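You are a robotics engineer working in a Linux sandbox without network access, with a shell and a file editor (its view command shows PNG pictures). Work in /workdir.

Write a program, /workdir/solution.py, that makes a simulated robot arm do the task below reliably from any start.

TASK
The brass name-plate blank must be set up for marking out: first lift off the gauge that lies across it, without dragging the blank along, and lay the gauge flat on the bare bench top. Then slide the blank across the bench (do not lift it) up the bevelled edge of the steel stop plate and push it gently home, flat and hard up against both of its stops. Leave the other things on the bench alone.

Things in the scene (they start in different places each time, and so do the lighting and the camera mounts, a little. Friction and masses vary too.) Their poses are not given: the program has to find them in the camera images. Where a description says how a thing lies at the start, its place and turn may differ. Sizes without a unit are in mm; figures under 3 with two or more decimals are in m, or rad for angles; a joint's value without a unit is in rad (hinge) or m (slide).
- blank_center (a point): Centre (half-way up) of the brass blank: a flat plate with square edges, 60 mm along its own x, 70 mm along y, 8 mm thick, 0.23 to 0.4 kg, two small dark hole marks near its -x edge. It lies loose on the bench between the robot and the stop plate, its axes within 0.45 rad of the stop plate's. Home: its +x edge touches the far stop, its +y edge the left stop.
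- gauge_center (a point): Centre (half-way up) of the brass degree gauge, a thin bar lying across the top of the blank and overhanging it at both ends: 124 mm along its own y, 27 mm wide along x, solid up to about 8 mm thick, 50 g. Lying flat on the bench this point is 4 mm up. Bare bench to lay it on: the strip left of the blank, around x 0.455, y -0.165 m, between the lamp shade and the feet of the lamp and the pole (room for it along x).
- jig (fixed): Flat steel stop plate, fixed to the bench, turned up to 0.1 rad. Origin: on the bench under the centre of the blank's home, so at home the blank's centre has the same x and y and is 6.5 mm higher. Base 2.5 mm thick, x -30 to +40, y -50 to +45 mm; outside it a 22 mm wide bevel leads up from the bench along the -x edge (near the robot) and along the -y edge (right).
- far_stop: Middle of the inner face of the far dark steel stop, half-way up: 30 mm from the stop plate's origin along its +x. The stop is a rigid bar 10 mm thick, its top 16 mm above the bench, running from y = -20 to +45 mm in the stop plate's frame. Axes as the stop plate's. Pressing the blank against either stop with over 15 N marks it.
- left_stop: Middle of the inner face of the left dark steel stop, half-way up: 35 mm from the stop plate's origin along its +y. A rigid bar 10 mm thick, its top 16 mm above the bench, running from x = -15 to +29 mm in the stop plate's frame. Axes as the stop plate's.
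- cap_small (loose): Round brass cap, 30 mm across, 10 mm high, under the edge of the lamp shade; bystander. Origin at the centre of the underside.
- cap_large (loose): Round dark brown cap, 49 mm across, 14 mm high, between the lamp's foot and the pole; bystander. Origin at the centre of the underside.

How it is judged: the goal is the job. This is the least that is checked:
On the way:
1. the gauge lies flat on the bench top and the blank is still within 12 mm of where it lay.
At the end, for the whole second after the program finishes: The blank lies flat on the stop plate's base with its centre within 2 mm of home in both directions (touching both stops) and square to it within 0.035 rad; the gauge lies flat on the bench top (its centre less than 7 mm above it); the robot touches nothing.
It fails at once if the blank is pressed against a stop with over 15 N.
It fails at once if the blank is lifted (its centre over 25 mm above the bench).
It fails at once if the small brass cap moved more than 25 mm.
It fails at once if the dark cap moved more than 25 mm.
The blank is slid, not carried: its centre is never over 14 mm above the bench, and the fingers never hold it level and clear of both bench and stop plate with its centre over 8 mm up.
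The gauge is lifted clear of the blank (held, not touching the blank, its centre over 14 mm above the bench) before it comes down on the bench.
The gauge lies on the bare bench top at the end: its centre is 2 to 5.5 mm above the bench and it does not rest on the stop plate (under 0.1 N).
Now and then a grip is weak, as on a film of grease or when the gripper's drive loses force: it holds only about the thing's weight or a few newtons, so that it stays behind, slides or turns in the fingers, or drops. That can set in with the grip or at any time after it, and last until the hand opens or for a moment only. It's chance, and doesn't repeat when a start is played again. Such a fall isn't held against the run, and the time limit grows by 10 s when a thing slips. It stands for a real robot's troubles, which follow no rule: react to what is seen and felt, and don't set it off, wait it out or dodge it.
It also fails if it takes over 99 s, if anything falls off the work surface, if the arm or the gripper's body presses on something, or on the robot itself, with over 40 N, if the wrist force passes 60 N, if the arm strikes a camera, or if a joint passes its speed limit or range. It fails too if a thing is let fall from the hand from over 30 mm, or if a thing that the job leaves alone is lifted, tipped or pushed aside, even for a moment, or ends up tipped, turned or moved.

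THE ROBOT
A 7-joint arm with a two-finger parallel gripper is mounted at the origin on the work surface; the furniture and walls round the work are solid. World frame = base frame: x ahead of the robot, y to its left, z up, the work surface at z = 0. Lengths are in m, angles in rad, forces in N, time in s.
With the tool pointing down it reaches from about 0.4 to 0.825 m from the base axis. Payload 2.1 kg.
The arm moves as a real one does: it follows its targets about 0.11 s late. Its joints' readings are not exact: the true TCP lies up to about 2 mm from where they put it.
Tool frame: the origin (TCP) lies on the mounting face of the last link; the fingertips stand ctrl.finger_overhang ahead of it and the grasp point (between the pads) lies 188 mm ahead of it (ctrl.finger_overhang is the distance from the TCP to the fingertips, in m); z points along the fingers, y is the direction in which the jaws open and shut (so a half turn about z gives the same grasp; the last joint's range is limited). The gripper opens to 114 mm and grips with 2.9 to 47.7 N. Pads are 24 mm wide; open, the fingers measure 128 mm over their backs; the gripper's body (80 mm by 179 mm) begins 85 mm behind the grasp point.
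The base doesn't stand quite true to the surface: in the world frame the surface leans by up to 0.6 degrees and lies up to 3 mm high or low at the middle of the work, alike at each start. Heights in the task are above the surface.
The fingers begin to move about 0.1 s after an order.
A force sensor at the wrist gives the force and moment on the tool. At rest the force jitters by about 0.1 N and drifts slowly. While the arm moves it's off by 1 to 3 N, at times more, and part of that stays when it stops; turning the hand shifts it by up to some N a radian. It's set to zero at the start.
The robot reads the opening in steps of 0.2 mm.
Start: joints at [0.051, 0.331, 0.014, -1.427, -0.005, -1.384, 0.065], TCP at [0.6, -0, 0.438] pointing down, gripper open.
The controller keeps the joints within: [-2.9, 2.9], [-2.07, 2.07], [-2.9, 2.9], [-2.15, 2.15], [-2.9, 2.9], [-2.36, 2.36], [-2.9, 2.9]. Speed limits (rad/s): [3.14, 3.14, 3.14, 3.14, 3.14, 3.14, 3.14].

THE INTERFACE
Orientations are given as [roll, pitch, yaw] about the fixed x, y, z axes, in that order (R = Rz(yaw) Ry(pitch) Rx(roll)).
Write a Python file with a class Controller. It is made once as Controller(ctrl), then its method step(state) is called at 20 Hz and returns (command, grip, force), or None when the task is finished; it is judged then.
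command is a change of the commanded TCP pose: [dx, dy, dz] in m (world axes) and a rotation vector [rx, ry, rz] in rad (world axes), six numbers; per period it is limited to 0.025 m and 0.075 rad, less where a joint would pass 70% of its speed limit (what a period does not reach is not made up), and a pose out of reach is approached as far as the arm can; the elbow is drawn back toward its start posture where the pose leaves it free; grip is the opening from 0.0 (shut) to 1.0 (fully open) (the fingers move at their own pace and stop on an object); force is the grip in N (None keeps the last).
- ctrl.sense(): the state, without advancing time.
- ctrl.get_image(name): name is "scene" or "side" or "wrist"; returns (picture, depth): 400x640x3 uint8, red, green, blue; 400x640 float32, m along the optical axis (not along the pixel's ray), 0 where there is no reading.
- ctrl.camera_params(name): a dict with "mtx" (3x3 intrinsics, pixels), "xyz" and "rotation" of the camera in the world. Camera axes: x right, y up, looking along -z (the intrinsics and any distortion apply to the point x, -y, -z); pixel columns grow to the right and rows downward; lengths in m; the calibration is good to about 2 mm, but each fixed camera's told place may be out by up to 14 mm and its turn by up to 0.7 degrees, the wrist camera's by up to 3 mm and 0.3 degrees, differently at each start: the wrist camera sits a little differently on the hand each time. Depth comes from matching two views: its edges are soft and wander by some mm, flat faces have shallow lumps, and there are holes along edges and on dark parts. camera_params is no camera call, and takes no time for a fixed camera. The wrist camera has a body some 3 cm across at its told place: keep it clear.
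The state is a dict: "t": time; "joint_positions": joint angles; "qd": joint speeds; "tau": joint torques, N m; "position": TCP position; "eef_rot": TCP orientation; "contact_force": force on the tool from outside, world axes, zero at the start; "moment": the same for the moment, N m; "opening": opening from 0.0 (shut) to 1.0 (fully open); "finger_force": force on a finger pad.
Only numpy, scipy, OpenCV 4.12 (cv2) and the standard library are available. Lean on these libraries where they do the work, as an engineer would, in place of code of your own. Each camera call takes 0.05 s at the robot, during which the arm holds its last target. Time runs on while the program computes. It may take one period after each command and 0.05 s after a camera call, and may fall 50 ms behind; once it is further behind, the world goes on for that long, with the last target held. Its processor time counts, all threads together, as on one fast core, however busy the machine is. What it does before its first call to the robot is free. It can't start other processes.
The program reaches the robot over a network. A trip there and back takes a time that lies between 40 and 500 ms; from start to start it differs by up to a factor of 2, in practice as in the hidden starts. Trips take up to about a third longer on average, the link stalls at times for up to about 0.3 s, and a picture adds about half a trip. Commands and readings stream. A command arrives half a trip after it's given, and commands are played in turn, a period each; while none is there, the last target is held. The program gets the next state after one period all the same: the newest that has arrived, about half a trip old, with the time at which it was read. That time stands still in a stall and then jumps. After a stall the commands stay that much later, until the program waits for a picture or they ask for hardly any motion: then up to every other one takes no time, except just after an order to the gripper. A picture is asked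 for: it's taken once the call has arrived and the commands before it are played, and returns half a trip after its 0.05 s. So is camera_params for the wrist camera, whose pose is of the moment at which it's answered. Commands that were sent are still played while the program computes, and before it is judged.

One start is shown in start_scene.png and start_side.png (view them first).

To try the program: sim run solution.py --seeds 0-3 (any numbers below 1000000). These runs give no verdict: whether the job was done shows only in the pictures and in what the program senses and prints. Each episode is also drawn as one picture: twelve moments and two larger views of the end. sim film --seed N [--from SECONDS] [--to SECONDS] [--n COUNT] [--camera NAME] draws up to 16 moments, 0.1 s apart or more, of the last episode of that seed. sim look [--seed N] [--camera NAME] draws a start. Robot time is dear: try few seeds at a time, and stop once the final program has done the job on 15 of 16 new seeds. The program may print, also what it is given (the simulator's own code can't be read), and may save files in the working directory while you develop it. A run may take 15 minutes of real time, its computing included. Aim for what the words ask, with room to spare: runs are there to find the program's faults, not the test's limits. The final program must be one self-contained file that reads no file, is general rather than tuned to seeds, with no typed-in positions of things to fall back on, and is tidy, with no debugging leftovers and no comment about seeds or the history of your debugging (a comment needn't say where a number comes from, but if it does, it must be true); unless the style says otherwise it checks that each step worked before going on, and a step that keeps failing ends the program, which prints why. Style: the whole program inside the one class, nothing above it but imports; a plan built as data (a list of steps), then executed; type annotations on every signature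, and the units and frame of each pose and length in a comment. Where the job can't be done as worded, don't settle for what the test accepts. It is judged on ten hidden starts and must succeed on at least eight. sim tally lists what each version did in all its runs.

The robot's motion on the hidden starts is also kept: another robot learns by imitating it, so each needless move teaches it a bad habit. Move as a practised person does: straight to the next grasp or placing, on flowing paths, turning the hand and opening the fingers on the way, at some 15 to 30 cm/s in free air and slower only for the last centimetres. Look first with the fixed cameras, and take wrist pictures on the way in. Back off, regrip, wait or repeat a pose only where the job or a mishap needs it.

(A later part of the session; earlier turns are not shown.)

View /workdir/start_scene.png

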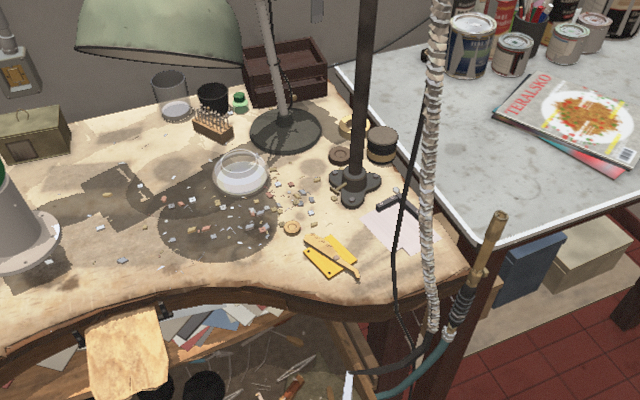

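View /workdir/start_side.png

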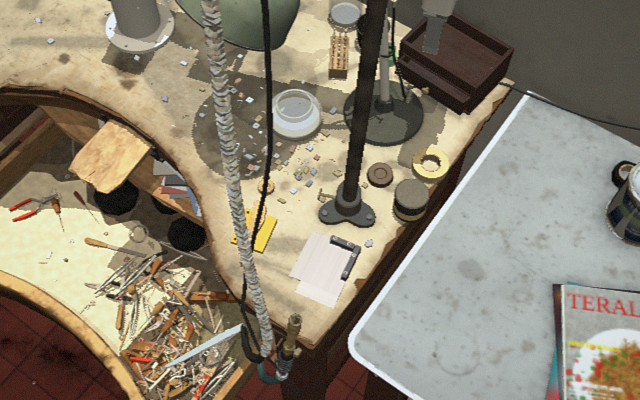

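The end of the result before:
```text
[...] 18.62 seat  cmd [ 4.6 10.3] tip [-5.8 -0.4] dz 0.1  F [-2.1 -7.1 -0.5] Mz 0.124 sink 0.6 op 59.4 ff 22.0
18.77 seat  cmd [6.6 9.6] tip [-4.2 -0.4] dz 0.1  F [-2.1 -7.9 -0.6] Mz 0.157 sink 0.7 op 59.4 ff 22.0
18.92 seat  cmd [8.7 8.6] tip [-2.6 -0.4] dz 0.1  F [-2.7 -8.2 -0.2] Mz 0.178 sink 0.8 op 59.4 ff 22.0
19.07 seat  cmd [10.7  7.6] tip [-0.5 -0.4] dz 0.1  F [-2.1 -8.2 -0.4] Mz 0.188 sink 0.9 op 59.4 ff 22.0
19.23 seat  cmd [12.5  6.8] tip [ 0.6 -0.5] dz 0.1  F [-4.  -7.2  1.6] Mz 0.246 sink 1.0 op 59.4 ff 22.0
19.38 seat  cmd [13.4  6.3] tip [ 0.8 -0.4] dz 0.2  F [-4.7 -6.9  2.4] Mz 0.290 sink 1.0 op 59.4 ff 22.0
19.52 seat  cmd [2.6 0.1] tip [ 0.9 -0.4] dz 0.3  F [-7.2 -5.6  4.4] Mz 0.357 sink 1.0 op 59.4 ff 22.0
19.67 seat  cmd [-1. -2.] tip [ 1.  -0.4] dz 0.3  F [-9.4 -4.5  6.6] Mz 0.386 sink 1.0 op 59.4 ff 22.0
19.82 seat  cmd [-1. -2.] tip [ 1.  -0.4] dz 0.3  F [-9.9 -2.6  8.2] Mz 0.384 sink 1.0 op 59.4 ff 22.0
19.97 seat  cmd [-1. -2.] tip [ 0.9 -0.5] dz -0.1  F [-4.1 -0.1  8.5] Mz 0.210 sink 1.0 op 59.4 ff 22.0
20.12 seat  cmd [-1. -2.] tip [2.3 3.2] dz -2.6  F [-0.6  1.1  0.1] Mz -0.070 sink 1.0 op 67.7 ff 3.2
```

```bash
cd /workdir && wc solution.py && sed -n 1,330p solution.py
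```

```bash
cd /workdir && sed -n 331,700p solution.py
```

```bash
cd /workdir && sed -n 701,1100p solution.py; sim tally | tail -40
```

```text
  715  4625 40434 solution.py
from collections import deque
from typing import Any, Callable, Generator, NamedTuple, Optional, Sequence

import cv2
import numpy as np
from scipy.interpolate import PchipInterpolator
from scipy.optimize import least_squares
from scipy.spatial.transform import Rotation


class Controller:
    """Lifts the gauge off the blank, lays it aside and slides the blank home on the stop plate.

    Units are m, rad, N and s throughout. The frame is the world's unless another is named.
    A "height" is measured from the bench top, a "z" from the world's origin.
    A "place" is [x, y, yaw] of a thing lying on the bench.
    A "pose" is the hand's [x, y, z, yaw, lean, pitch]: x, y, z lie midway between the fingertips,
    yaw is the heading of the camera's side of the hand, lean tips the wrist toward that side
    (about the jaw axis), and pitch raises the finger on its left.
    """

    Command = tuple[np.ndarray, float, float]
    Motion = Generator[Command, None, None]

    class Mishap(Exception):
        """A step did not work out; the message says why."""

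    class Step(NamedTuple):
        name: str
        action: Callable[[], Any]  # gives the step's commands; raises Mishap if its check fails
        resume: Optional[str]      # the step to go back to after a mishap; None ends the program

    class View(NamedTuple):
        """One camera picture, and the same seen from straight above on the map's grid."""
        matrix: np.ndarray      # intrinsics, pixels
        origin: np.ndarray      # camera position, m, world
        axes: np.ndarray        # camera axes (right, down, ahead) as columns, world
        bench: np.ndarray       # bench top as z = bench @ [x, y, 1], m, world
        height: np.ndarray      # per pixel, m; NaN without a reading
        tint: np.ndarray        # per pixel, log(yellow / blue) above the bench's; blind to shadows
        map_height: np.ndarray  # per cell, m; NaN where unseen
        map_tint: np.ndarray    # per cell; NaN where unseen

    PERIOD = 0.05      # s
    MAX_MISHAPS = 3    # per step

    # The hand. Lengths in m, tool frame.
    START_TCP = (0.6, 0.0, 0.438)  # m, world: the commanded TCP at the start, pointing down
    JAW_SPAN = 0.114
    PAD_HALF_WIDTH = 0.012
    PAD_ROOT = 0.137               # where the green pads begin, along the fingers
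    FINGER_THICKNESS = 0.008

    # The things. Outlines run anticlockwise, m, each in the thing's own frame.
    BLANK = np.array([(-30, -35), (30, -35), (30, 35), (-30, 35)]) * 1e-3
    GAUGE = np.array([(-11.8, 57), (-11.6, -24), (-10.2, -46.5), (-16.8, -58.5), (-13.7, -62),
                      (-4, -51), (-2.2, -17), (11.8, 22.5), (10.1, 54), (0.4, 62)]) * 1e-3
    PLATE = np.array([(-52, -50), (-30, -50), (-30, -72), (40, -72), (40, 45), (-52, 45)]) * 1e-3
    STOPS = np.array([(30, -20), (40, -20), (40, 45), (-15, 45), (-15, 35), (30, 35)]) * 1e-3
    CAP = 0.015 * np.array([(np.cos(a), np.sin(a)) for a in np.arange(16) * np.pi / 8])
    THICKNESS = 0.008              # m, of the blank and of the gauge
    BASE_HEIGHT = 0.0025           # m, of the stop plate
    BEVEL_X = (-0.052, -0.030)     # m, plate frame: toe and crest of the near bevel

    # The map of the working corner of the bench, m, world.
    MAP_LOW = np.array([0.29, -0.53])
    MAP_SHAPE = (235, 175)         # rows run along y, columns along x
    CELL = 0.002

    # Routes round the fixed furniture, as poses. The hand threads between the lamp and the pole;
    # with the gauge it leans, which keeps the forearm off the lamp and the wrist off the pole.
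    LEAN = 0.18
    ROUTE_IN = ((0.555, -0.093, 0.295, -0.65, 0, 0),
                (0.462, -0.162, 0.328, -0.75, 0, 0),
                (0.415, -0.260, 0.300, -0.85, 0, 0))
    ROUTE_ASIDE = ((0.402, -0.255, 0.062, -1.32, LEAN, 0),
                   (0.414, -0.187, 0.078, -1.32, LEAN, 0),
                   (0.463, -0.160, 0.038, -1.32, LEAN, 0))  # above the bare strip
    LOOKOUT = (0.41, -0.33, 0.18, -np.pi / 2, 0, 0)
    LOOKOUT_Y = (-0.345, -0.315)   # m, world: how far the lookout may shift to follow the blank
    STRIP_LOOKOUT = (0.410, -0.286, 0.16, -1.42, 0, 0)  # sees the bare strip as well

    # Grips. Lengths in m.
    GAUGE_GRIP_Y = 0.020           # gauge frame: its widest part, near its centre of mass
    GAUGE_WIDTH = 0.024
    BLANK_GRIP_Y = -0.0355         # blank frame: half a pad on it, so the finger misses the far stop
    BLANK_WIDTH = 0.060
    GAUGE_TIP_GAP = 0.0018         # left under the fingertips
    BLANK_TIP_GAP = 0.0028
    GRIP_FORCE = 22.0              # N

    # Sliding and seating.
    LANE_ENTRY_X = -0.088          # m, plate frame: the blank's centre just short of the bevel
    LANE_Y = -0.011                # m, plate frame: its centre as it passes the left stop's end
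    ALONGSIDE_X = -0.043           # m, plate frame: from here on it is alongside the left stop
    STAND_OFF = (-0.016, -0.003, 0.0)  # place, plate frame, where feeling for the stops begins
    DOWN_FORCE = 3.0               # N that keeps the blank on the bench while it slides
    SEAT_FORCE = np.array([6.0, 4.5])  # N, over the sliding drag, aimed for on the far and the left stop
    YIELD = 0.003                  # m/s of creep for each N that is still missing
    MAX_OVERTRAVEL = 0.014         # m that the springy arm may be commanded past home
    HOME_LOW = (-0.0008, -0.0006, -0.02)  # m, m, rad, plate frame: the range of places seen as home
    HOME_HIGH = (0.002, 0.002, 0.02)

    # Speeds, m/s, and acceleration, m/s^2.
    FREE, NEAR, SLIDE, LAND = 0.25, 0.16, 0.09, 0.04
    ACCELERATION = 0.6
    TURN_RADIUS = 0.22             # m of path that one rad of turning counts as
    BUMP_FORCE = 18.0              # N

    # ------------------------------------------------------------------ the plan

    def __init__(self, ctrl: Any) -> None:
        self.ctrl = ctrl
        self.plan = [
            self.Step("survey", self._survey, None),
            self.Step("come in", self._come_in, None),
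            self.Step("find things", self._find_things, "look again"),
            self.Step("grip gauge", self._grip_gauge, "look again"),
            self.Step("lay gauge aside", self._lay_gauge_aside, "look again"),
            self.Step("look again", self._look_again, "look again"),
            self.Step("check gauge", self._check_gauge, "grip gauge"),
            self.Step("grip blank", self._grip_blank, "find blank"),
            self.Step("slide blank", self._slide_blank, "find blank"),
            self.Step("seat blank", self._seat_blank, "find blank"),
            self.Step("find blank", self._find_blank_again, "find blank"),
            self.Step("check blank", self._check_blank, "grip blank"),
        ]
        self.state: dict[str, Any] = {}
        self.forces: deque[np.ndarray] = deque(maxlen=4)  # the latest readings, N
        self.fresh = True                     # whether the state is newer than the one before
        self.pose = np.array([*self.START_TCP, 0.0, 0.0, 0.0])  # as last commanded
        self.pose[2] -= ctrl.finger_overhang
        self.target = self._tcp(self.pose)    # the TCP's position (m) and orientation, as last commanded
        self.jaws = self.JAW_SPAN             # m, as last commanded
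        self.sink = 0.0                       # m by which the hand is lowered to bear on the blank
        self.lookout = np.array(self.LOOKOUT)  # pose
        self.mount_origin = np.zeros(3)       # m, tool frame: the wrist camera's position
        self.mount_axes = np.eye(3)           # tool frame: its axes
        self.mount_matrix = np.eye(3)         # pixels: its intrinsics
        self.mount_trued = False
        self.bench = np.zeros(3)              # as in View
        self.blank = self.plate = self.gauge = np.zeros(3)  # places
        self.cap: Optional[np.ndarray] = None  # place of the small cap, if in sight
        self.gauge_top = 0.0                  # m, height of the gauge's top where it is gripped
        self.gauge_flat = False               # whether it lies flat on the bench
        self.free_force = np.zeros(3)         # N read before the jaws shut on the blank
        self.sliding_force = np.zeros(3)      # N read while it slides toward the stops
        self.tip_height = 0.0                 # m of the fingertips above the gripped blank's underside
        self.commands = self._execute()

    def step(self, state: dict[str, Any]) -> Optional[Command]:
        self.fresh = state["t"] > self.state.get("t", -1.0)
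        self.state = state
        self.forces.append(state["contact_force"])
        return next(self.commands, None)

    def _execute(self) -> Motion:
        """Runs the plan, going back to a step's resume point when it has a mishap."""
        names = [step.name for step in self.plan]
        mishaps = dict.fromkeys(names, 0)
        index = 0
        while index < len(self.plan):
            step = self.plan[index]
            try:
                yield from step.action() or ()
                index += 1
            except self.Mishap as mishap:
                mishaps[step.name] += 1
                print(f"{self.state['t']:.1f} s, {step.name}: {mishap}")
                if step.resume is None or mishaps[step.name] > self.MAX_MISHAPS:
                    print(f"Stopped: '{step.name}' cannot be done.")
                    return
                index = names.index(step.resume)
        print("Done: the gauge lies aside and the blank is home.")

    # ------------------------------------------------------------------ the steps

    def _survey(self) -> None:
        """Finds the blank roughly with the fixed camera, to choose where to look from."""
        picture, depth = self.ctrl.get_image("scene")
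        camera = self.ctrl.camera_params("scene")
        view = self._make_view(picture, depth, camera["mtx"], camera["xyz"], self._axes(camera))
        brass = ((view.map_tint > 0.35) & (view.map_height > 0.003)).astype(np.float32)
        _, share, _, cell = cv2.minMaxLoc(cv2.blur(brass, (30, 30)))
        if share > 0.1:
            self.lookout[1] = np.clip(self.MAP_LOW[1] + cell[1] * self.CELL + 0.01, *self.LOOKOUT_Y)

        camera = self.ctrl.camera_params("wrist")
        position, axes = self._sense_tcp()
        self.mount_origin = axes.T @ (camera["xyz"] - position)
        self.mount_axes = axes.T @ self._axes(camera)
        self.mount_matrix = camera["mtx"]

    def _come_in(self) -> Motion:
        yield from self._move([*self.ROUTE_IN, self.lookout], self.FREE)

    def _find_things(self) -> Motion:
        yield from self._hold(2)
        self._read_bench(self._wrist_view())

    def _grip_gauge(self) -> Motion:
        x, y = self._to_world(self.gauge, (0.0, self.GAUGE_GRIP_Y))
        yaw = (self.gauge[2] + np.pi / 2) % np.pi - np.pi  # of two equal grips, the one nearer -pi/2
        low_corner = self.PAD_HALF_WIDTH * np.sin(self.LEAN)
        height = max(self.gauge_top - self.THICKNESS, 0.0) + self.GAUGE_TIP_GAP + low_corner
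        grip = np.array([x, y, self._bench_z((x, y)) + height, yaw, self.LEAN, 0.0])
        self.jaws = self.GAUGE_WIDTH + 0.016
        route = [pose for pose in self.ROUTE_ASIDE[:-1] if pose[1] < y - 0.015]
        route += [self._raised(grip, 0.025), self._raised(grip, 0.008), grip]
        yield from self._move(route, [self.FREE] * (len(route) - 2) + [self.NEAR, self.LAND])
        yield from self._close()
        if not 0.5 < self._opening() / self.GAUGE_WIDTH < 1.35:
            raise self.Mishap(f"the jaws stopped at {self._opening() * 1e3:.0f} mm")

    def _lay_gauge_aside(self) -> Motion:
        def still_held() -> None:
            if self._opening() < 0.004:
                raise self.Mishap("the gauge slipped out")

        down = np.array(self.ROUTE_ASIDE[-1])
        down[2] = self._bench_z(down) + self.GAUGE_TIP_GAP + self.PAD_HALF_WIDTH * np.sin(self.LEAN)
        route = [pose for pose in self.ROUTE_ASIDE[:-1] if pose[1] > self.pose[1] + 0.03]
        route = [self._raised(self.pose, 0.015), *route, self.ROUTE_ASIDE[-1],
                 self._raised(down, 0.008), down]
        speeds = [self.SLIDE] + [self.NEAR] * (len(route) - 2) + [self.LAND]
        yield from self._move(route, speeds, still_held)
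        yield from self._hold(2)
        yield from self._release()

    def _look_again(self) -> Motion:
        """Leaves the gauge, by the way it came if it is beyond the pole, and looks at the bench."""
        yield from self._release()
        route = [pose for pose in self.ROUTE_ASIDE[:-1] if pose[1] < self.pose[1] - 0.015][::-1]
        route = [self._raised(np.array(pose), 0.01 + 0.04 * i) for i, pose in enumerate(route)]
        if self.pose[2] < 0.03:
            route.insert(0, self._raised(self.pose, 0.034))
        near_strip = self.pose[1] > self.STRIP_LOOKOUT[1] + 0.001
        looked_in_vain = np.allclose(self.pose, self.lookout)
        route.append(self.STRIP_LOOKOUT if near_strip or looked_in_vain else self.lookout)
        yield from self._move(route, self.FREE, self._spread_when_clear)
        yield from self._find_things()

    def _check_gauge(self) -> None:
        """The gauge must lie flat on the bare bench, out of the blank's way."""
        if not self.gauge_flat:
            raise self.Mishap("the gauge is not flat on the bench")
        rim = self._to_local(self.plate, self._to_world(self.gauge, self._sample(self.GAUGE)[0]))
        if ((rim > self.PLATE.min(axis=0) - 0.003) & (rim < self.PLATE.max(axis=0) + 0.003)).all(axis=1).any():
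            raise self.Mishap("the gauge rests on the stop plate")
        places = self._slide_route()
        if places is not None and self._clearance(places, rim).min() < 0.015:
            raise self.Mishap("the gauge lies in the blank's way")

    def _grip_blank(self) -> Motion:
        """Takes the blank across its width, at the end that the stops leave free."""
        reach = self.BLANK_WIDTH / 2 + 0.006
        corners = [(side * (reach + self.FINGER_THICKNESS), self.BLANK_GRIP_Y + end * self.PAD_HALF_WIDTH)
                   for side in (-1, 1) for end in (-1, 1)]
        plate_x = self._to_local(self.plate, self._to_world(self.blank, corners))[:, 0]
        ground = np.interp(plate_x.max(), self.BEVEL_X, (0.0, self.BASE_HEIGHT))
        underside, _ = self._ride(self._to_local(self.plate, self.blank[:2])[0])
        self.tip_height = max(ground - underside + self.GAUGE_TIP_GAP, self.BLANK_TIP_GAP)
        grip = self._pose_holding(self._relative(self.blank))
        self.jaws = 2 * reach
        yield from self._move([self._raised(grip, 0.03), self._raised(grip, 0.009), grip],
                              [self.FREE, self.NEAR, self.LAND])
        self.free_force = np.mean(self.forces, axis=0)
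        yield from self._close()
        self._check_blank_held()

    def _slide_blank(self) -> Motion:
        """Slides the blank into line, up the bevel and to just short of both stops."""
        places = self._slide_route()
        if places is None:
            raise self.Mishap("the small cap blocks the blank's way")
        poses = np.array([self._pose_holding(place) for place in places])
        speeds = np.interp(places[:, 0], (-0.090, -0.075, -0.030, -0.018), (1.0, 0.65, 0.65, 0.4)) * self.SLIDE

        def watch() -> None:
            self._mind_blank()
            if np.linalg.norm((self.state["contact_force"] - self.free_force)[:2]) > 10.0:
                raise self.Mishap("the blank ran into something")

        self.sink = 0.0003
        yield from self._travel(poses, speeds, watch)
        came_forward = places[0, 0] < self.ALONGSIDE_X
        self.sliding_force = np.mean(self.forces, axis=0) if came_forward else self.free_force

    def _seat_blank(self) -> Motion:
        """By feel, leads the blank along the left stop into the corner and presses it on both stops."""
        axes, home = self._turn(self.plate[2]), self._pose_holding(np.zeros(3))
        for _ in range(int(4.5 / self.PERIOD)):
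            self._mind_blank()
            felt = (self.sliding_force - self.state["contact_force"])[:2] @ axes
            reached = (self._fingertips() - home[:3])[:2] @ axes
            commanded = (self.pose - home)[:2] @ axes
            pressing = felt > 0.7 * self.SEAT_FORCE
            pads_sliding = reached[1] > 0.002  # m: any further and a finger would meet the far stop
            seated = pressing[0] and reached[0] > -0.0015 and (pressing[1] or pads_sliding)
            if seated:
                break
            speed = self.YIELD * np.clip(self.SEAT_FORCE - felt, -self.SEAT_FORCE, self.SEAT_FORCE)
            speed[(speed > 0.0) & ((commanded > self.MAX_OVERTRAVEL) | (False, pads_sliding))] = 0.0
            pose = self.pose.copy()
            pose[:2] += axes @ speed * self.PERIOD * self.fresh  # it stands still while the link stalls
            yield self._command(pose)

        # The arm is sprung against the stops: it eases off as the jaws open, so the fingers part cleanly.
        eased = self._pose_holding(np.array([-0.001, -0.002, 0.0]))
        for pose in np.linspace(self.pose, eased, 5)[1:]:
            yield self._command(pose)
        self.jaws = self.BLANK_WIDTH + 0.016
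        yield from self._await_open()
        if not seated:
            raise self.Mishap("a stop was not felt")

    def _find_blank_again(self) -> Motion:
        """Lets go, rises clear and looks at the blank and the stop plate."""
        yield from self._release()
        self.sink = 0.0
        pose = self.pose.copy()
        pose[2:] = 0.09, -np.pi / 2, 0.0, 0.0
        route = [self._raised(self.pose, 0.015), pose] if self.pose[2] < 0.03 else [pose]
        off_plate = self._to_local(self.plate, pose[:2])[0] < self.BEVEL_X[1]
        looked_in_vain = np.allclose(self.pose, pose)
        if off_plate or looked_in_vain:
            route[-1] = self.lookout
        yield from self._move(route, self.FREE, self._spread_when_clear)
        yield from self._hold(2)
        view = self._wrist_view()
```

```text
        self.plate = self._find_plate(view)
        self.blank = self._find_blank(view)

    def _check_blank(self) -> None:
        offset = self._relative(self.blank)
        words = f"{offset[0] * 1e3:+.1f} mm, {offset[1] * 1e3:+.1f} mm, {offset[2]:+.3f} rad from home"
        if (offset < self.HOME_LOW).any() or (offset > self.HOME_HIGH).any():
            raise self.Mishap(f"the blank lies {words}")
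        print(f"The blank is seen {words}.")

    # ------------------------------------------------------------------ the blank's way home

    def _slide_route(self) -> Optional[np.ndarray]:
        """Closely spaced places (plate frame) from the blank to the stand-off; None if the cap blocks it."""
        start, lane = self._relative(self.blank), self.LANE_Y
        end = self.STAND_OFF
        entry_x = np.clip(start[0], self.LANE_ENTRY_X, -0.064)
        direct = [start, (entry_x, lane + np.clip((start[1] - lane) / 3, -0.014, 0.014), 0.0),
                  (entry_x + 0.017, lane, 0.0), (self.ALONGSIDE_X + 0.003, lane, 0.0), end]
        if start[0] > self.ALONGSIDE_X:
            direct = [start, end]
        scale = np.array([1.0, 1.0, 0.05])  # one rad counts as 0.05 m of path
        if self.cap is None:
            return self._spline(np.array(direct), scale)[0]

        cap = self._to_local(self.plate, self._to_world(self.cap, self.CAP))
        x, y = cap.mean(axis=0)
        behind, right = x - 0.061, y - 0.058  # m: the held blank's centre as it passes round the cap
        detour = [start, (behind, y + 0.07, 0.0), (behind, right + 0.012, 0.0), (behind + 0.014, right, 0.0),
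                  (x + 0.045, right, 0.0), (x + 0.06, lane - 0.012, 0.0), end]
        for route in (direct, detour) if y < start[1] else (direct,):
            places = self._spline(np.array(route), scale)[0]
            clearance = self._clearance(places, cap)
            if clearance.min() >= min(0.004, clearance[0] - 0.0005):
                return places
        return None

    def _clearance(self, places: np.ndarray, points: np.ndarray) -> np.ndarray:
        """For each place, how near (m) the blank and the fingers on it come to points (m, same frame)."""
        local = np.array([self._to_local(place, points) for place in places])
        fingers = (self.BLANK_WIDTH / 2 + self.FINGER_THICKNESS, self.PAD_HALF_WIDTH)
        outside = np.maximum([np.abs(local) - self.BLANK[2],
                              np.abs(local - (0.0, self.BLANK_GRIP_Y)) - fingers], 0.0)
        return np.linalg.norm(outside, axis=-1).min(axis=(0, 2))

    def _ride(self, x: float) -> tuple[float, float]:
        """Height (m) of the middle of the blank's underside, and its pitch (rad), at x (m, plate frame)."""
        toe, crest = self.BEVEL_X
        half = self.BLANK_WIDTH / 2
        pitch = np.interp(x, (toe - half, crest - half, crest), (0.0, self.BASE_HEIGHT / (2 * half), 0.0))
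        if x < crest - half:
            return pitch * half, pitch                       # its front edge climbs the bevel
        return self.BASE_HEIGHT - pitch * (crest - x), pitch  # it rolls over the crest

    def _pose_holding(self, place: np.ndarray) -> np.ndarray:
        """The pose that holds the blank at place (plate frame), resting on whatever is under it."""
        x, y = self._to_world(self.plate, self._to_world(place, (0.0, self.BLANK_GRIP_Y)))
        underside, pitch = self._ride(place[0])
        z = self._bench_z((x, y)) + underside + self.tip_height
        return np.array([x, y, z, self.plate[2] + place[2] - np.pi / 2, 0.0, pitch])

    def _check_blank_held(self) -> None:
        if abs(self._opening() - self.BLANK_WIDTH) > 0.002:
            raise self.Mishap(f"the blank is not square in the jaws ({self._opening() * 1e3:.0f} mm)")

    def _mind_blank(self) -> None:
        """Checks the grip, and trims the hand's height so that it bears down lightly and never lifts."""
        self._check_blank_held()
        shortfall = self.DOWN_FORCE - (self.state["contact_force"] - self.free_force)[2]
        rate = 0.00025  # m/s for each N
        self.sink = float(np.clip(self.sink + rate * shortfall * self.PERIOD, -0.0005, 0.0015))

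    # ------------------------------------------------------------------ seeing

    def _wrist_view(self) -> View:
        """Takes a wrist picture; the first one also trues the camera's mount and fixes the bench."""
        picture, depth = self.ctrl.get_image("wrist")
        position, axes = self._sense_tcp()
        first = not self.mount_trued
        if first:
            self._true_mount(picture, depth)
        view = self._make_view(picture, depth, self.mount_matrix,
                               position + axes @ self.mount_origin, axes @ self.mount_axes)
        if first:
            self.bench = view.bench
        return view

    def _true_mount(self, picture: np.ndarray, depth: np.ndarray) -> None:
        """Shifts the wrist camera's told position so that the open fingers appear where they are."""
        points = self._cloud(depth, self.mount_matrix, self.mount_origin, self.mount_axes)
        x, y, z = np.moveaxis(points, -1, 0)
        half = self.JAW_SPAN / 2
        fingers = (np.abs(np.abs(y) - half - 0.002) < 0.008) & (np.abs(x) < 0.02)
        pads = fingers & (np.abs(x) < 0.006)
        faces = [pads & (side * y > 0) & (np.abs(z - 0.162) < 0.018) for side in (-1, 1)]
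        if min(face.sum() for face in faces) < 100:
            raise self.Mishap("the fingers are not seen")
        across = np.mean([np.median(y[face]) for face in faces])
        backs = fingers & (np.abs(y - across) > half + 0.003) & (np.abs(z - 0.14) < 0.03)
        front = np.median(x[backs])
        colour = picture.astype(np.float32) + 4.0
        roots = []
        for side in (-1, 1):
            strip = pads & (side * y > 0) & (np.abs(z - self.PAD_ROOT) < 0.01)
            along = np.argsort(z[strip])
            green = np.log(colour[strip, 1] / colour[strip, 2])[along]
            roots.append(z[strip][along][np.argmin(np.cumsum(green - green.mean()))])
        error = np.array([front - self.PAD_HALF_WIDTH, across, np.mean(roots) - self.PAD_ROOT])
        self.mount_origin = self.mount_origin - np.clip(error, -0.005, 0.005)
        self.mount_trued = True

    def _make_view(self, picture: np.ndarray, depth: np.ndarray, matrix: np.ndarray,
                   origin: np.ndarray, axes: np.ndarray) -> View:
        """Fits the bench top and maps what lies on it. origin (m) and axes are the camera's, world."""
        points = self._cloud(depth, matrix, origin, axes)
        colour = picture.astype(np.float32) + 4.0
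        tint = np.log((colour[..., 0] + colour[..., 1]) / (2.0 * colour[..., 2]))
        cells = (points[..., :2] - self.MAP_LOW.astype(np.float32)) / self.CELL + 0.5
        mapped = ((cells[..., 0] > 0) & (cells[..., 0] < self.MAP_SHAPE[1]) & (cells[..., 1] > 0)
                  & (cells[..., 1] < self.MAP_SHAPE[0]) & (np.abs(points[..., 2]) < 0.045))
        if mapped.sum() < 5000:
            raise self.Mishap("the bench is not in the picture")

        sample = points[mapped][::11].astype(float)
        design = np.column_stack([sample[:, :2], np.ones(len(sample))])
        bench = np.array([0.0, 0.0, np.percentile(sample[:, 2], 40)])
        for band in (0.004, 0.003, 0.002, 0.0012, 0.001, 0.001):
            flat = np.abs(design @ bench - sample[:, 2]) < band
            bench = np.linalg.lstsq(design[flat], sample[flat, 2], rcond=None)[0]
        height = (points[..., 2] - points[..., :2] @ bench[:2] - bench[2]).astype(np.float32)
        tint -= np.median(tint[mapped][::11][flat])

        column, row = cells[mapped].astype(int).T
        index, size = row * self.MAP_SHAPE[1] + column, np.prod(self.MAP_SHAPE)
        count = np.bincount(index, minlength=size).astype(float)
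        count[count == 0] = np.nan
        maps = [(np.bincount(index, values[mapped], size) / count).reshape(self.MAP_SHAPE)
                for values in (height, tint)]
        return self.View(matrix, origin, axes, bench, height, tint, *maps)

    def _read_bench(self, view: View) -> None:
        """Finds the stop plate, the blank, the gauge and the small cap."""
        self.plate = self._find_plate(view)
        self.blank = self._find_blank(view)
        pale_brass = (view.map_height > 0.0055) & (view.map_height < 0.03) & (view.map_tint > 0.08)
        cells = self.MAP_LOW + self.CELL * np.dstack(np.indices(self.MAP_SHAPE)[::-1])
        over_blank = (np.abs(self._to_local(self.blank, cells)) < self.BLANK[2] + 0.003).all(axis=2)
        pale_brass &= ~over_blank | (view.map_height > 1.5 * self.THICKNESS)

        outline, mirrored = self.GAUGE, self.GAUGE[::-1] * (-1, 1)
        gauge, share, score = self._match(view, pale_brass, outline, np.arange(-np.pi, np.pi, 0.1))
        on_its_back = self._match(view, pale_brass, mirrored, gauge[2] + np.arange(-0.3, 0.31, 0.1))
        if on_its_back[2] > score + 0.03:
            outline, (gauge, share, score) = mirrored, on_its_back
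        if share < 0.35:
            raise self.Mishap("the gauge is not seen")
        local = self._to_local(gauge, cells)
        on_gauge = (np.abs(local) < (0.012, 0.062)).all(axis=2)
        face = on_gauge & (cv2.erode(pale_brass.astype(np.uint8), np.ones((3, 3), np.uint8)) > 0)
        if face.sum() < 30:
            raise self.Mishap("too little of the gauge is seen")
        tops = view.map_height[face]
        self.gauge_flat = bool(np.percentile(np.abs(tops - self.THICKNESS), 85) < 0.0013)
        self.gauge_top = float(np.median(tops[np.argsort(np.abs(local[face, 1] - self.GAUGE_GRIP_Y))[:60]]))
        self.gauge = self._refine(view, gauge, outline, self.gauge_top - self.THICKNESS, self.gauge_top)

        cap, share, _ = self._match(view, pale_brass & ~on_gauge, self.CAP, [0.0])
        self.cap = cap if share > 0.6 else None

    def _find_plate(self, view: View) -> np.ndarray:
        """The stop plate's place: roughly from its stops, then exactly from its outline."""
        steel = (np.abs(view.map_height - 0.015) < 0.004) & (view.map_tint < 0.0)
        place, share, _ = self._match(view, steel, self.STOPS, np.arange(-0.15, 0.16, 0.03))
        if share < 0.3:
            raise self.Mishap("the stop plate is not seen")
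        return self._refine(view, place, self.PLATE, 0.0, np.array([0.5, 0.5, 0, 0.8, 0.8, 0]) * self.BASE_HEIGHT)

    def _find_blank(self, view: View) -> np.ndarray:
        brass = (np.abs(view.map_height - 0.009) < 0.004) & (view.map_tint > 0.3)
        covered = view.map_height > 0.013
        view_under = view._replace(map_height=np.where(covered, np.nan, view.map_height))
        place, share, _ = self._match(view_under, brass, self.BLANK, np.arange(-0.9, 0.91, 0.06))
        if share < 0.3:
            raise self.Mishap("the blank is not seen")
        underside, _ = self._ride(self._to_local(self.plate, place[:2])[0])
        return self._refine(view, place, self.BLANK, underside, underside + self.THICKNESS)

    def _match(self, view: View, mask: np.ndarray, outline: np.ndarray,
               yaws: Sequence[float]) -> tuple[np.ndarray, float, float]:
        """The place where outline best fits the map's mask, the share of it filled, and the fit's score."""
        evidence = np.where(mask, 1.0, np.where(np.isnan(view.map_height), 0.0, -1.0)).astype(np.float32)
        half = int(np.linalg.norm(outline, axis=1).max() / self.CELL) + 4
        size = 2 * half + 1
        candidates = []
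        for yaw in yaws:
            inside = np.zeros((size, size), np.uint8)
            corners = (outline @ self._turn(yaw).T / self.CELL + half) * 16
            cv2.fillPoly(inside, [np.round(corners).astype(np.int32)], 1, shift=4)
            rim = cv2.dilate(inside, np.ones((5, 5), np.uint8)) - inside
            kernel = (inside / inside.sum() - 0.5 * rim / rim.sum()).astype(np.float32)
            scores = cv2.filter2D(evidence, -1, kernel, borderType=cv2.BORDER_CONSTANT)
            _, score, _, cell = cv2.minMaxLoc(scores)
            candidates.append((score, cell, yaw, inside))
        score, (column, row), yaw, inside = max(candidates, key=lambda candidate: candidate[0])
        filled = np.pad(mask, half)[row:row + size, column:column + size][inside > 0]
        return np.r_[self.MAP_LOW + self.CELL * np.array([column, row]), yaw], filled.mean(), score

    def _refine(self, view: View, place: np.ndarray, outline: np.ndarray,
                bottom: float, top: float | np.ndarray) -> np.ndarray:
        """Pulls outline onto the picture's colour edges. Its sides span the heights bottom to top (m)."""
        rim, normals, side = self._sample(outline)
        top = np.broadcast_to(top, len(outline))[side]
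        for reach in (0.005, 0.002):
            points, outward = self._to_world(place, rim), normals @ self._turn(place[2]).T
            facing = np.sum((view.origin[:2] - points) * outward, axis=1) > 0  # then its foot is the edge seen
            z = points @ view.bench[:2] + view.bench[2] + np.where(facing, bottom, top)
            offsets = np.arange(-reach, reach + 1e-6, 0.00025)
            probes = np.dstack([points[:, None] + offsets[:, None] * outward[:, None],
                                np.repeat(z[:, None], len(offsets), axis=1)])
            pixels = (probes - view.origin) @ view.axes @ view.matrix.T
            pixels = (pixels[..., :2] / pixels[..., 2:]).astype(np.float32)
            tint = cv2.remap(view.tint, pixels, None, cv2.INTER_LINEAR, borderMode=cv2.BORDER_REPLICATE)
            height = cv2.remap(view.height, pixels, None, cv2.INTER_NEAREST, borderValue=1.0)
            slope = np.abs(np.gradient(cv2.GaussianBlur(tint, (9, 1), 2.0), axis=1))
            weight = np.maximum(slope - 0.6 * slope.max(axis=1, keepdims=True), 0.0) + 1e-9
            found = weight @ offsets / weight.sum(axis=1)
            good = (slope.max(axis=1) > 0.008) & ~(height > top[:, None] + 0.004).any(axis=1)
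            if good.sum() < 20:
                raise self.Mishap("too little of an outline is seen")
            arm = points - place[:2]
            design = np.column_stack([outward, arm[:, 0] * outward[:, 1] - arm[:, 1] * outward[:, 0]])[good]
            fit = least_squares(lambda d: design @ d - found[good], np.zeros(3), lambda d: design,
                                loss="cauchy", f_scale=reach / 5, x_scale=(1e-3, 1e-3, 2e-2), gtol=None)
            place = place + fit.x
        return place

    @staticmethod
    def _sample(outline: np.ndarray) -> tuple[np.ndarray, np.ndarray, np.ndarray]:
        """Points 2 mm apart along outline (m, same frame), their outward normals and their sides."""
        edges = np.roll(outline, -1, axis=0) - outline
        lengths = np.linalg.norm(edges, axis=1)
        side, along = np.array([(i, s) for i, length in enumerate(lengths)
                                for s in np.arange(0.002, length - 0.001, 0.002)]).T
        side = side.astype(int)
        heading = edges[side] / lengths[side, None]
        return outline[side] + along[:, None] * heading, heading[:, ::-1] * (1, -1), side

    @staticmethod
    def _cloud(depth: np.ndarray, matrix: np.ndarray, origin: np.ndarray, axes: np.ndarray) -> np.ndarray:
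        """A point per pixel (m, in the frame of origin and axes); NaN without a reading."""
        rows, columns = np.indices(depth.shape, dtype=np.float32)
        depth = np.where(depth > 0, depth, np.float32("nan"))
        transform = np.column_stack([axes @ np.linalg.inv(matrix), origin])
        return cv2.transform(cv2.merge([columns * depth, rows * depth, depth]), transform)

    @staticmethod
    def _axes(camera: dict[str, np.ndarray]) -> np.ndarray:
        """A camera's right, down and ahead directions as columns, world."""
        return Rotation.from_euler("xyz", camera["rotation"]).as_matrix() * (1, -1, -1)

    # ------------------------------------------------------------------ moving

    def _move(self, poses: Sequence[Sequence[float]], speeds: float | Sequence[float],
              watch: Optional[Callable[[], Optional[bool]]] = None) -> Motion:
        """One flowing move through poses; speeds (m/s) are the limits on the way to each."""
        path, leg = self._spline(np.array([self.pose, *poses]), self._pose_scale())
        yield from self._travel(path, np.broadcast_to(speeds, len(poses))[leg], watch)

    def _travel(self, path: np.ndarray, limits: np.ndarray,
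                watch: Optional[Callable[[], Optional[bool]]]) -> Motion:
        """Follows closely spaced poses from rest to rest, under limits (m/s), until watch says True."""
        steps = np.diff(path * self._pose_scale(), axis=0)
        lengths = np.linalg.norm(steps, axis=1) + 1e-9
        bend = np.linalg.norm(np.diff(steps / lengths[:, None], axis=0), axis=1) / lengths[1:]
        speed = np.r_[0.0, np.minimum(limits[1:-1], np.sqrt(2 * self.ACCELERATION / (bend + 1e-6))), 0.0]
        gain = 2 * self.ACCELERATION * np.r_[0.0, np.cumsum(lengths)]
        squared = np.minimum.accumulate(speed ** 2 - gain) + gain
        speed = np.sqrt(np.maximum(np.minimum.accumulate((squared + gain)[::-1])[::-1] - gain, 0.0))
        times = np.r_[0.0, np.cumsum(2 * lengths / (speed[1:] + speed[:-1] + 1e-9))]
        ticks = np.linspace(0.0, times[-1], int(times[-1] / self.PERIOD) + 2)[1:]
        rest = self.state["contact_force"]
        for pose in PchipInterpolator(times, path)(ticks):
            if np.linalg.norm(self.state["contact_force"] - rest) > self.BUMP_FORCE:
                raise self.Mishap("the hand bumped into something")
            if watch is not None and watch():
                return
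            yield self._command(pose)

    def _close(self) -> Motion:
        """Shuts the jaws and waits until they have stopped on something."""
        before, recent = self.jaws, [self.jaws]
        self.jaws = 0.0
        for _ in range(int(2.0 / self.PERIOD)):
            yield self._command(self.pose)
            if self.fresh:
                recent = [*recent[-2:], self._opening()]
                if recent[-1] < before - 0.002 and np.ptp(recent) < 0.0003:
                    return

    def _release(self) -> Motion:
        """If the jaws are shut, opens them a few mm."""
        if self.jaws == 0.0:
            self.jaws = min(self._opening() + 0.008, self.JAW_SPAN)
            yield from self._await_open()

    def _await_open(self) -> Motion:
        for _ in range(int(2.0 / self.PERIOD)):
            if self._opening() > self.jaws - 0.007:
                return
            yield self._command(self.pose)
        raise self.Mishap("the jaws do not open")

    def _spread_when_clear(self) -> None:
        """Opens the fingers out of the camera's sight once they are above the things on the bench."""
        if self.pose[2] > 0.03 and self.pose[1] < self.ROUTE_ASIDE[1][1]:
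            self.jaws = self.JAW_SPAN

    def _hold(self, periods: int) -> Motion:
        for _ in range(periods):
            yield self._command(self.pose)

    def _command(self, pose: np.ndarray) -> Command:
        """The command that takes the hand from its last commanded pose to pose."""
        self.pose = np.array(pose)
        (old_position, old_turn), self.target = self.target, self._tcp(self._raised(pose, -self.sink))
        change = np.r_[self.target[0] - old_position, (self.target[1] * old_turn.inv()).as_rotvec()]
        return change, self.jaws / self.JAW_SPAN, self.GRIP_FORCE

    def _tcp(self, pose: np.ndarray) -> tuple[np.ndarray, Rotation]:
        """The TCP's position (m) and orientation at pose, world."""
        turn = Rotation.from_euler("ZYX", (pose[3], pose[4], np.pi + pose[5]))
        return pose[:3] - turn.apply((0.0, 0.0, self.ctrl.finger_overhang)), turn

    def _sense_tcp(self) -> tuple[np.ndarray, np.ndarray]:
        """The TCP's measured position (m) and axes, world."""
        self.state = self.ctrl.sense()
        return self.state["position"], Rotation.from_euler("xyz", self.state["eef_rot"]).as_matrix()

    def _fingertips(self) -> np.ndarray:
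        """The measured point midway between the fingertips, m, world."""
        turn = Rotation.from_euler("xyz", self.state["eef_rot"])
        return self.state["position"] + turn.apply((0.0, 0.0, self.ctrl.finger_overhang))

    def _opening(self) -> float:
        """The measured gap between the pads, m."""
        return self.state["opening"] * self.JAW_SPAN

    # ------------------------------------------------------------------ geometry

    def _pose_scale(self) -> np.ndarray:
        """Factors that turn a change of pose into m of path."""
        return np.repeat([1.0, self.TURN_RADIUS], 3)

    @staticmethod
    def _spline(knots: np.ndarray, scale: np.ndarray) -> tuple[np.ndarray, np.ndarray]:
        """A smooth path through knots that never overshoots them, and the leg each point is on."""
        along = np.r_[0.0, np.cumsum(np.linalg.norm(np.diff(knots * scale, axis=0), axis=1) + 1e-6)]
        stations = np.linspace(0.0, along[-1], int(along[-1] / 0.001) + 5)
        return PchipInterpolator(along, knots)(stations), np.searchsorted(along[1:-1], stations)

    @staticmethod
    def _raised(pose: np.ndarray, rise: float) -> np.ndarray:
        """The pose that lies rise (m) above pose."""
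        return pose + (0.0, 0.0, rise, 0.0, 0.0, 0.0)

    def _bench_z(self, point: Sequence[float]) -> float:
        """The bench top's z (m) under point (m, world)."""
        return float(self.bench @ (point[0], point[1], 1.0))

    def _relative(self, place: np.ndarray) -> np.ndarray:
```

```text
        """A place in the world, expressed in the plate frame."""
        return np.r_[self._to_local(self.plate, place[:2]), place[2] - self.plate[2]]

    def _to_world(self, place: np.ndarray, points: Any) -> np.ndarray:
        """Points (m) in the frame of the thing at place, expressed in the frame that place is in."""
        return np.asarray(points) @ self._turn(place[2]).T + place[:2]

    def _to_local(self, place: np.ndarray, points: Any) -> np.ndarray:
        """The inverse of _to_world."""
        return (np.asarray(points) - place[:2]) @ self._turn(place[2])

    @staticmethod
    def _turn(yaw: float) -> np.ndarray:
        """The 2x2 matrix that turns by yaw (rad)."""
        return np.array([[np.cos(yaw), -np.sin(yaw)], [np.sin(yaw), np.cos(yaw)]])
versions 1-4: 4 runs
version 5, dev/cap2.py: 10 runs, on seeds 2-11; peak wrist force 1 N, highest fall 0 mm, largest shift of a thing to be left alone 0 mm
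version 6, dev/run.py: 1 runs, on seeds 4; peak wrist force 4 N, highest fall 0 mm, largest shift of a thing to be left alone 0 mm
version 7, dev/run.py: 1 runs, on seeds 4; peak wrist force 9 N, highest fall 0 mm, largest shift of a thing to be left alone 0 mm
version 8, dev/run.py: 3 runs, on seeds 2-3,5; peak wrist force 8 N, highest fall 0 mm, largest shift of a thing to be left alone 0 mm
version 9, dev/run.py: 1 runs, on seeds 4; peak wrist force 14 N, highest fall 0 mm, largest shift of a thing to be left alone 0 mm
version 10, dev/run.py: 1 runs, on seeds 7; peak wrist force 8 N, highest fall 0 mm, largest shift of a thing to be left alone 0 mm
version 11, dev/run.py: 1 runs, on seeds 6; peak wrist force 9 N, highest fall 29 mm, largest shift of a thing to be left alone 0 mm
version 12, dev/run.py: 1 runs, on seeds 8; peak wrist force 8 N, highest fall 42 mm, largest shift of a thing to be left alone 1 mm
version 13, dev/run.py: 1 runs, on seeds 9; peak wrist force 11 N, highest fall 0 mm, largest shift of a thing to be left alone 0 mm
version 14, dev/run.py: 1 runs, on seeds 2; peak wrist force 40 N, highest fall 0 mm, largest shift of a thing to be left alone 0 mm
version 15, dev/run.py: 3 runs, on seeds 2,7,9; peak wrist force 11 N, highest fall 0 mm, largest shift of a thing to be left alone 0 mm
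version 16, dev/run.py: 3 runs, on seeds 2,7,9; peak wrist force 13 N, highest fall 0 mm, largest shift of a thing to be left alone 0 mm
The program as it stands hasn't run.
```

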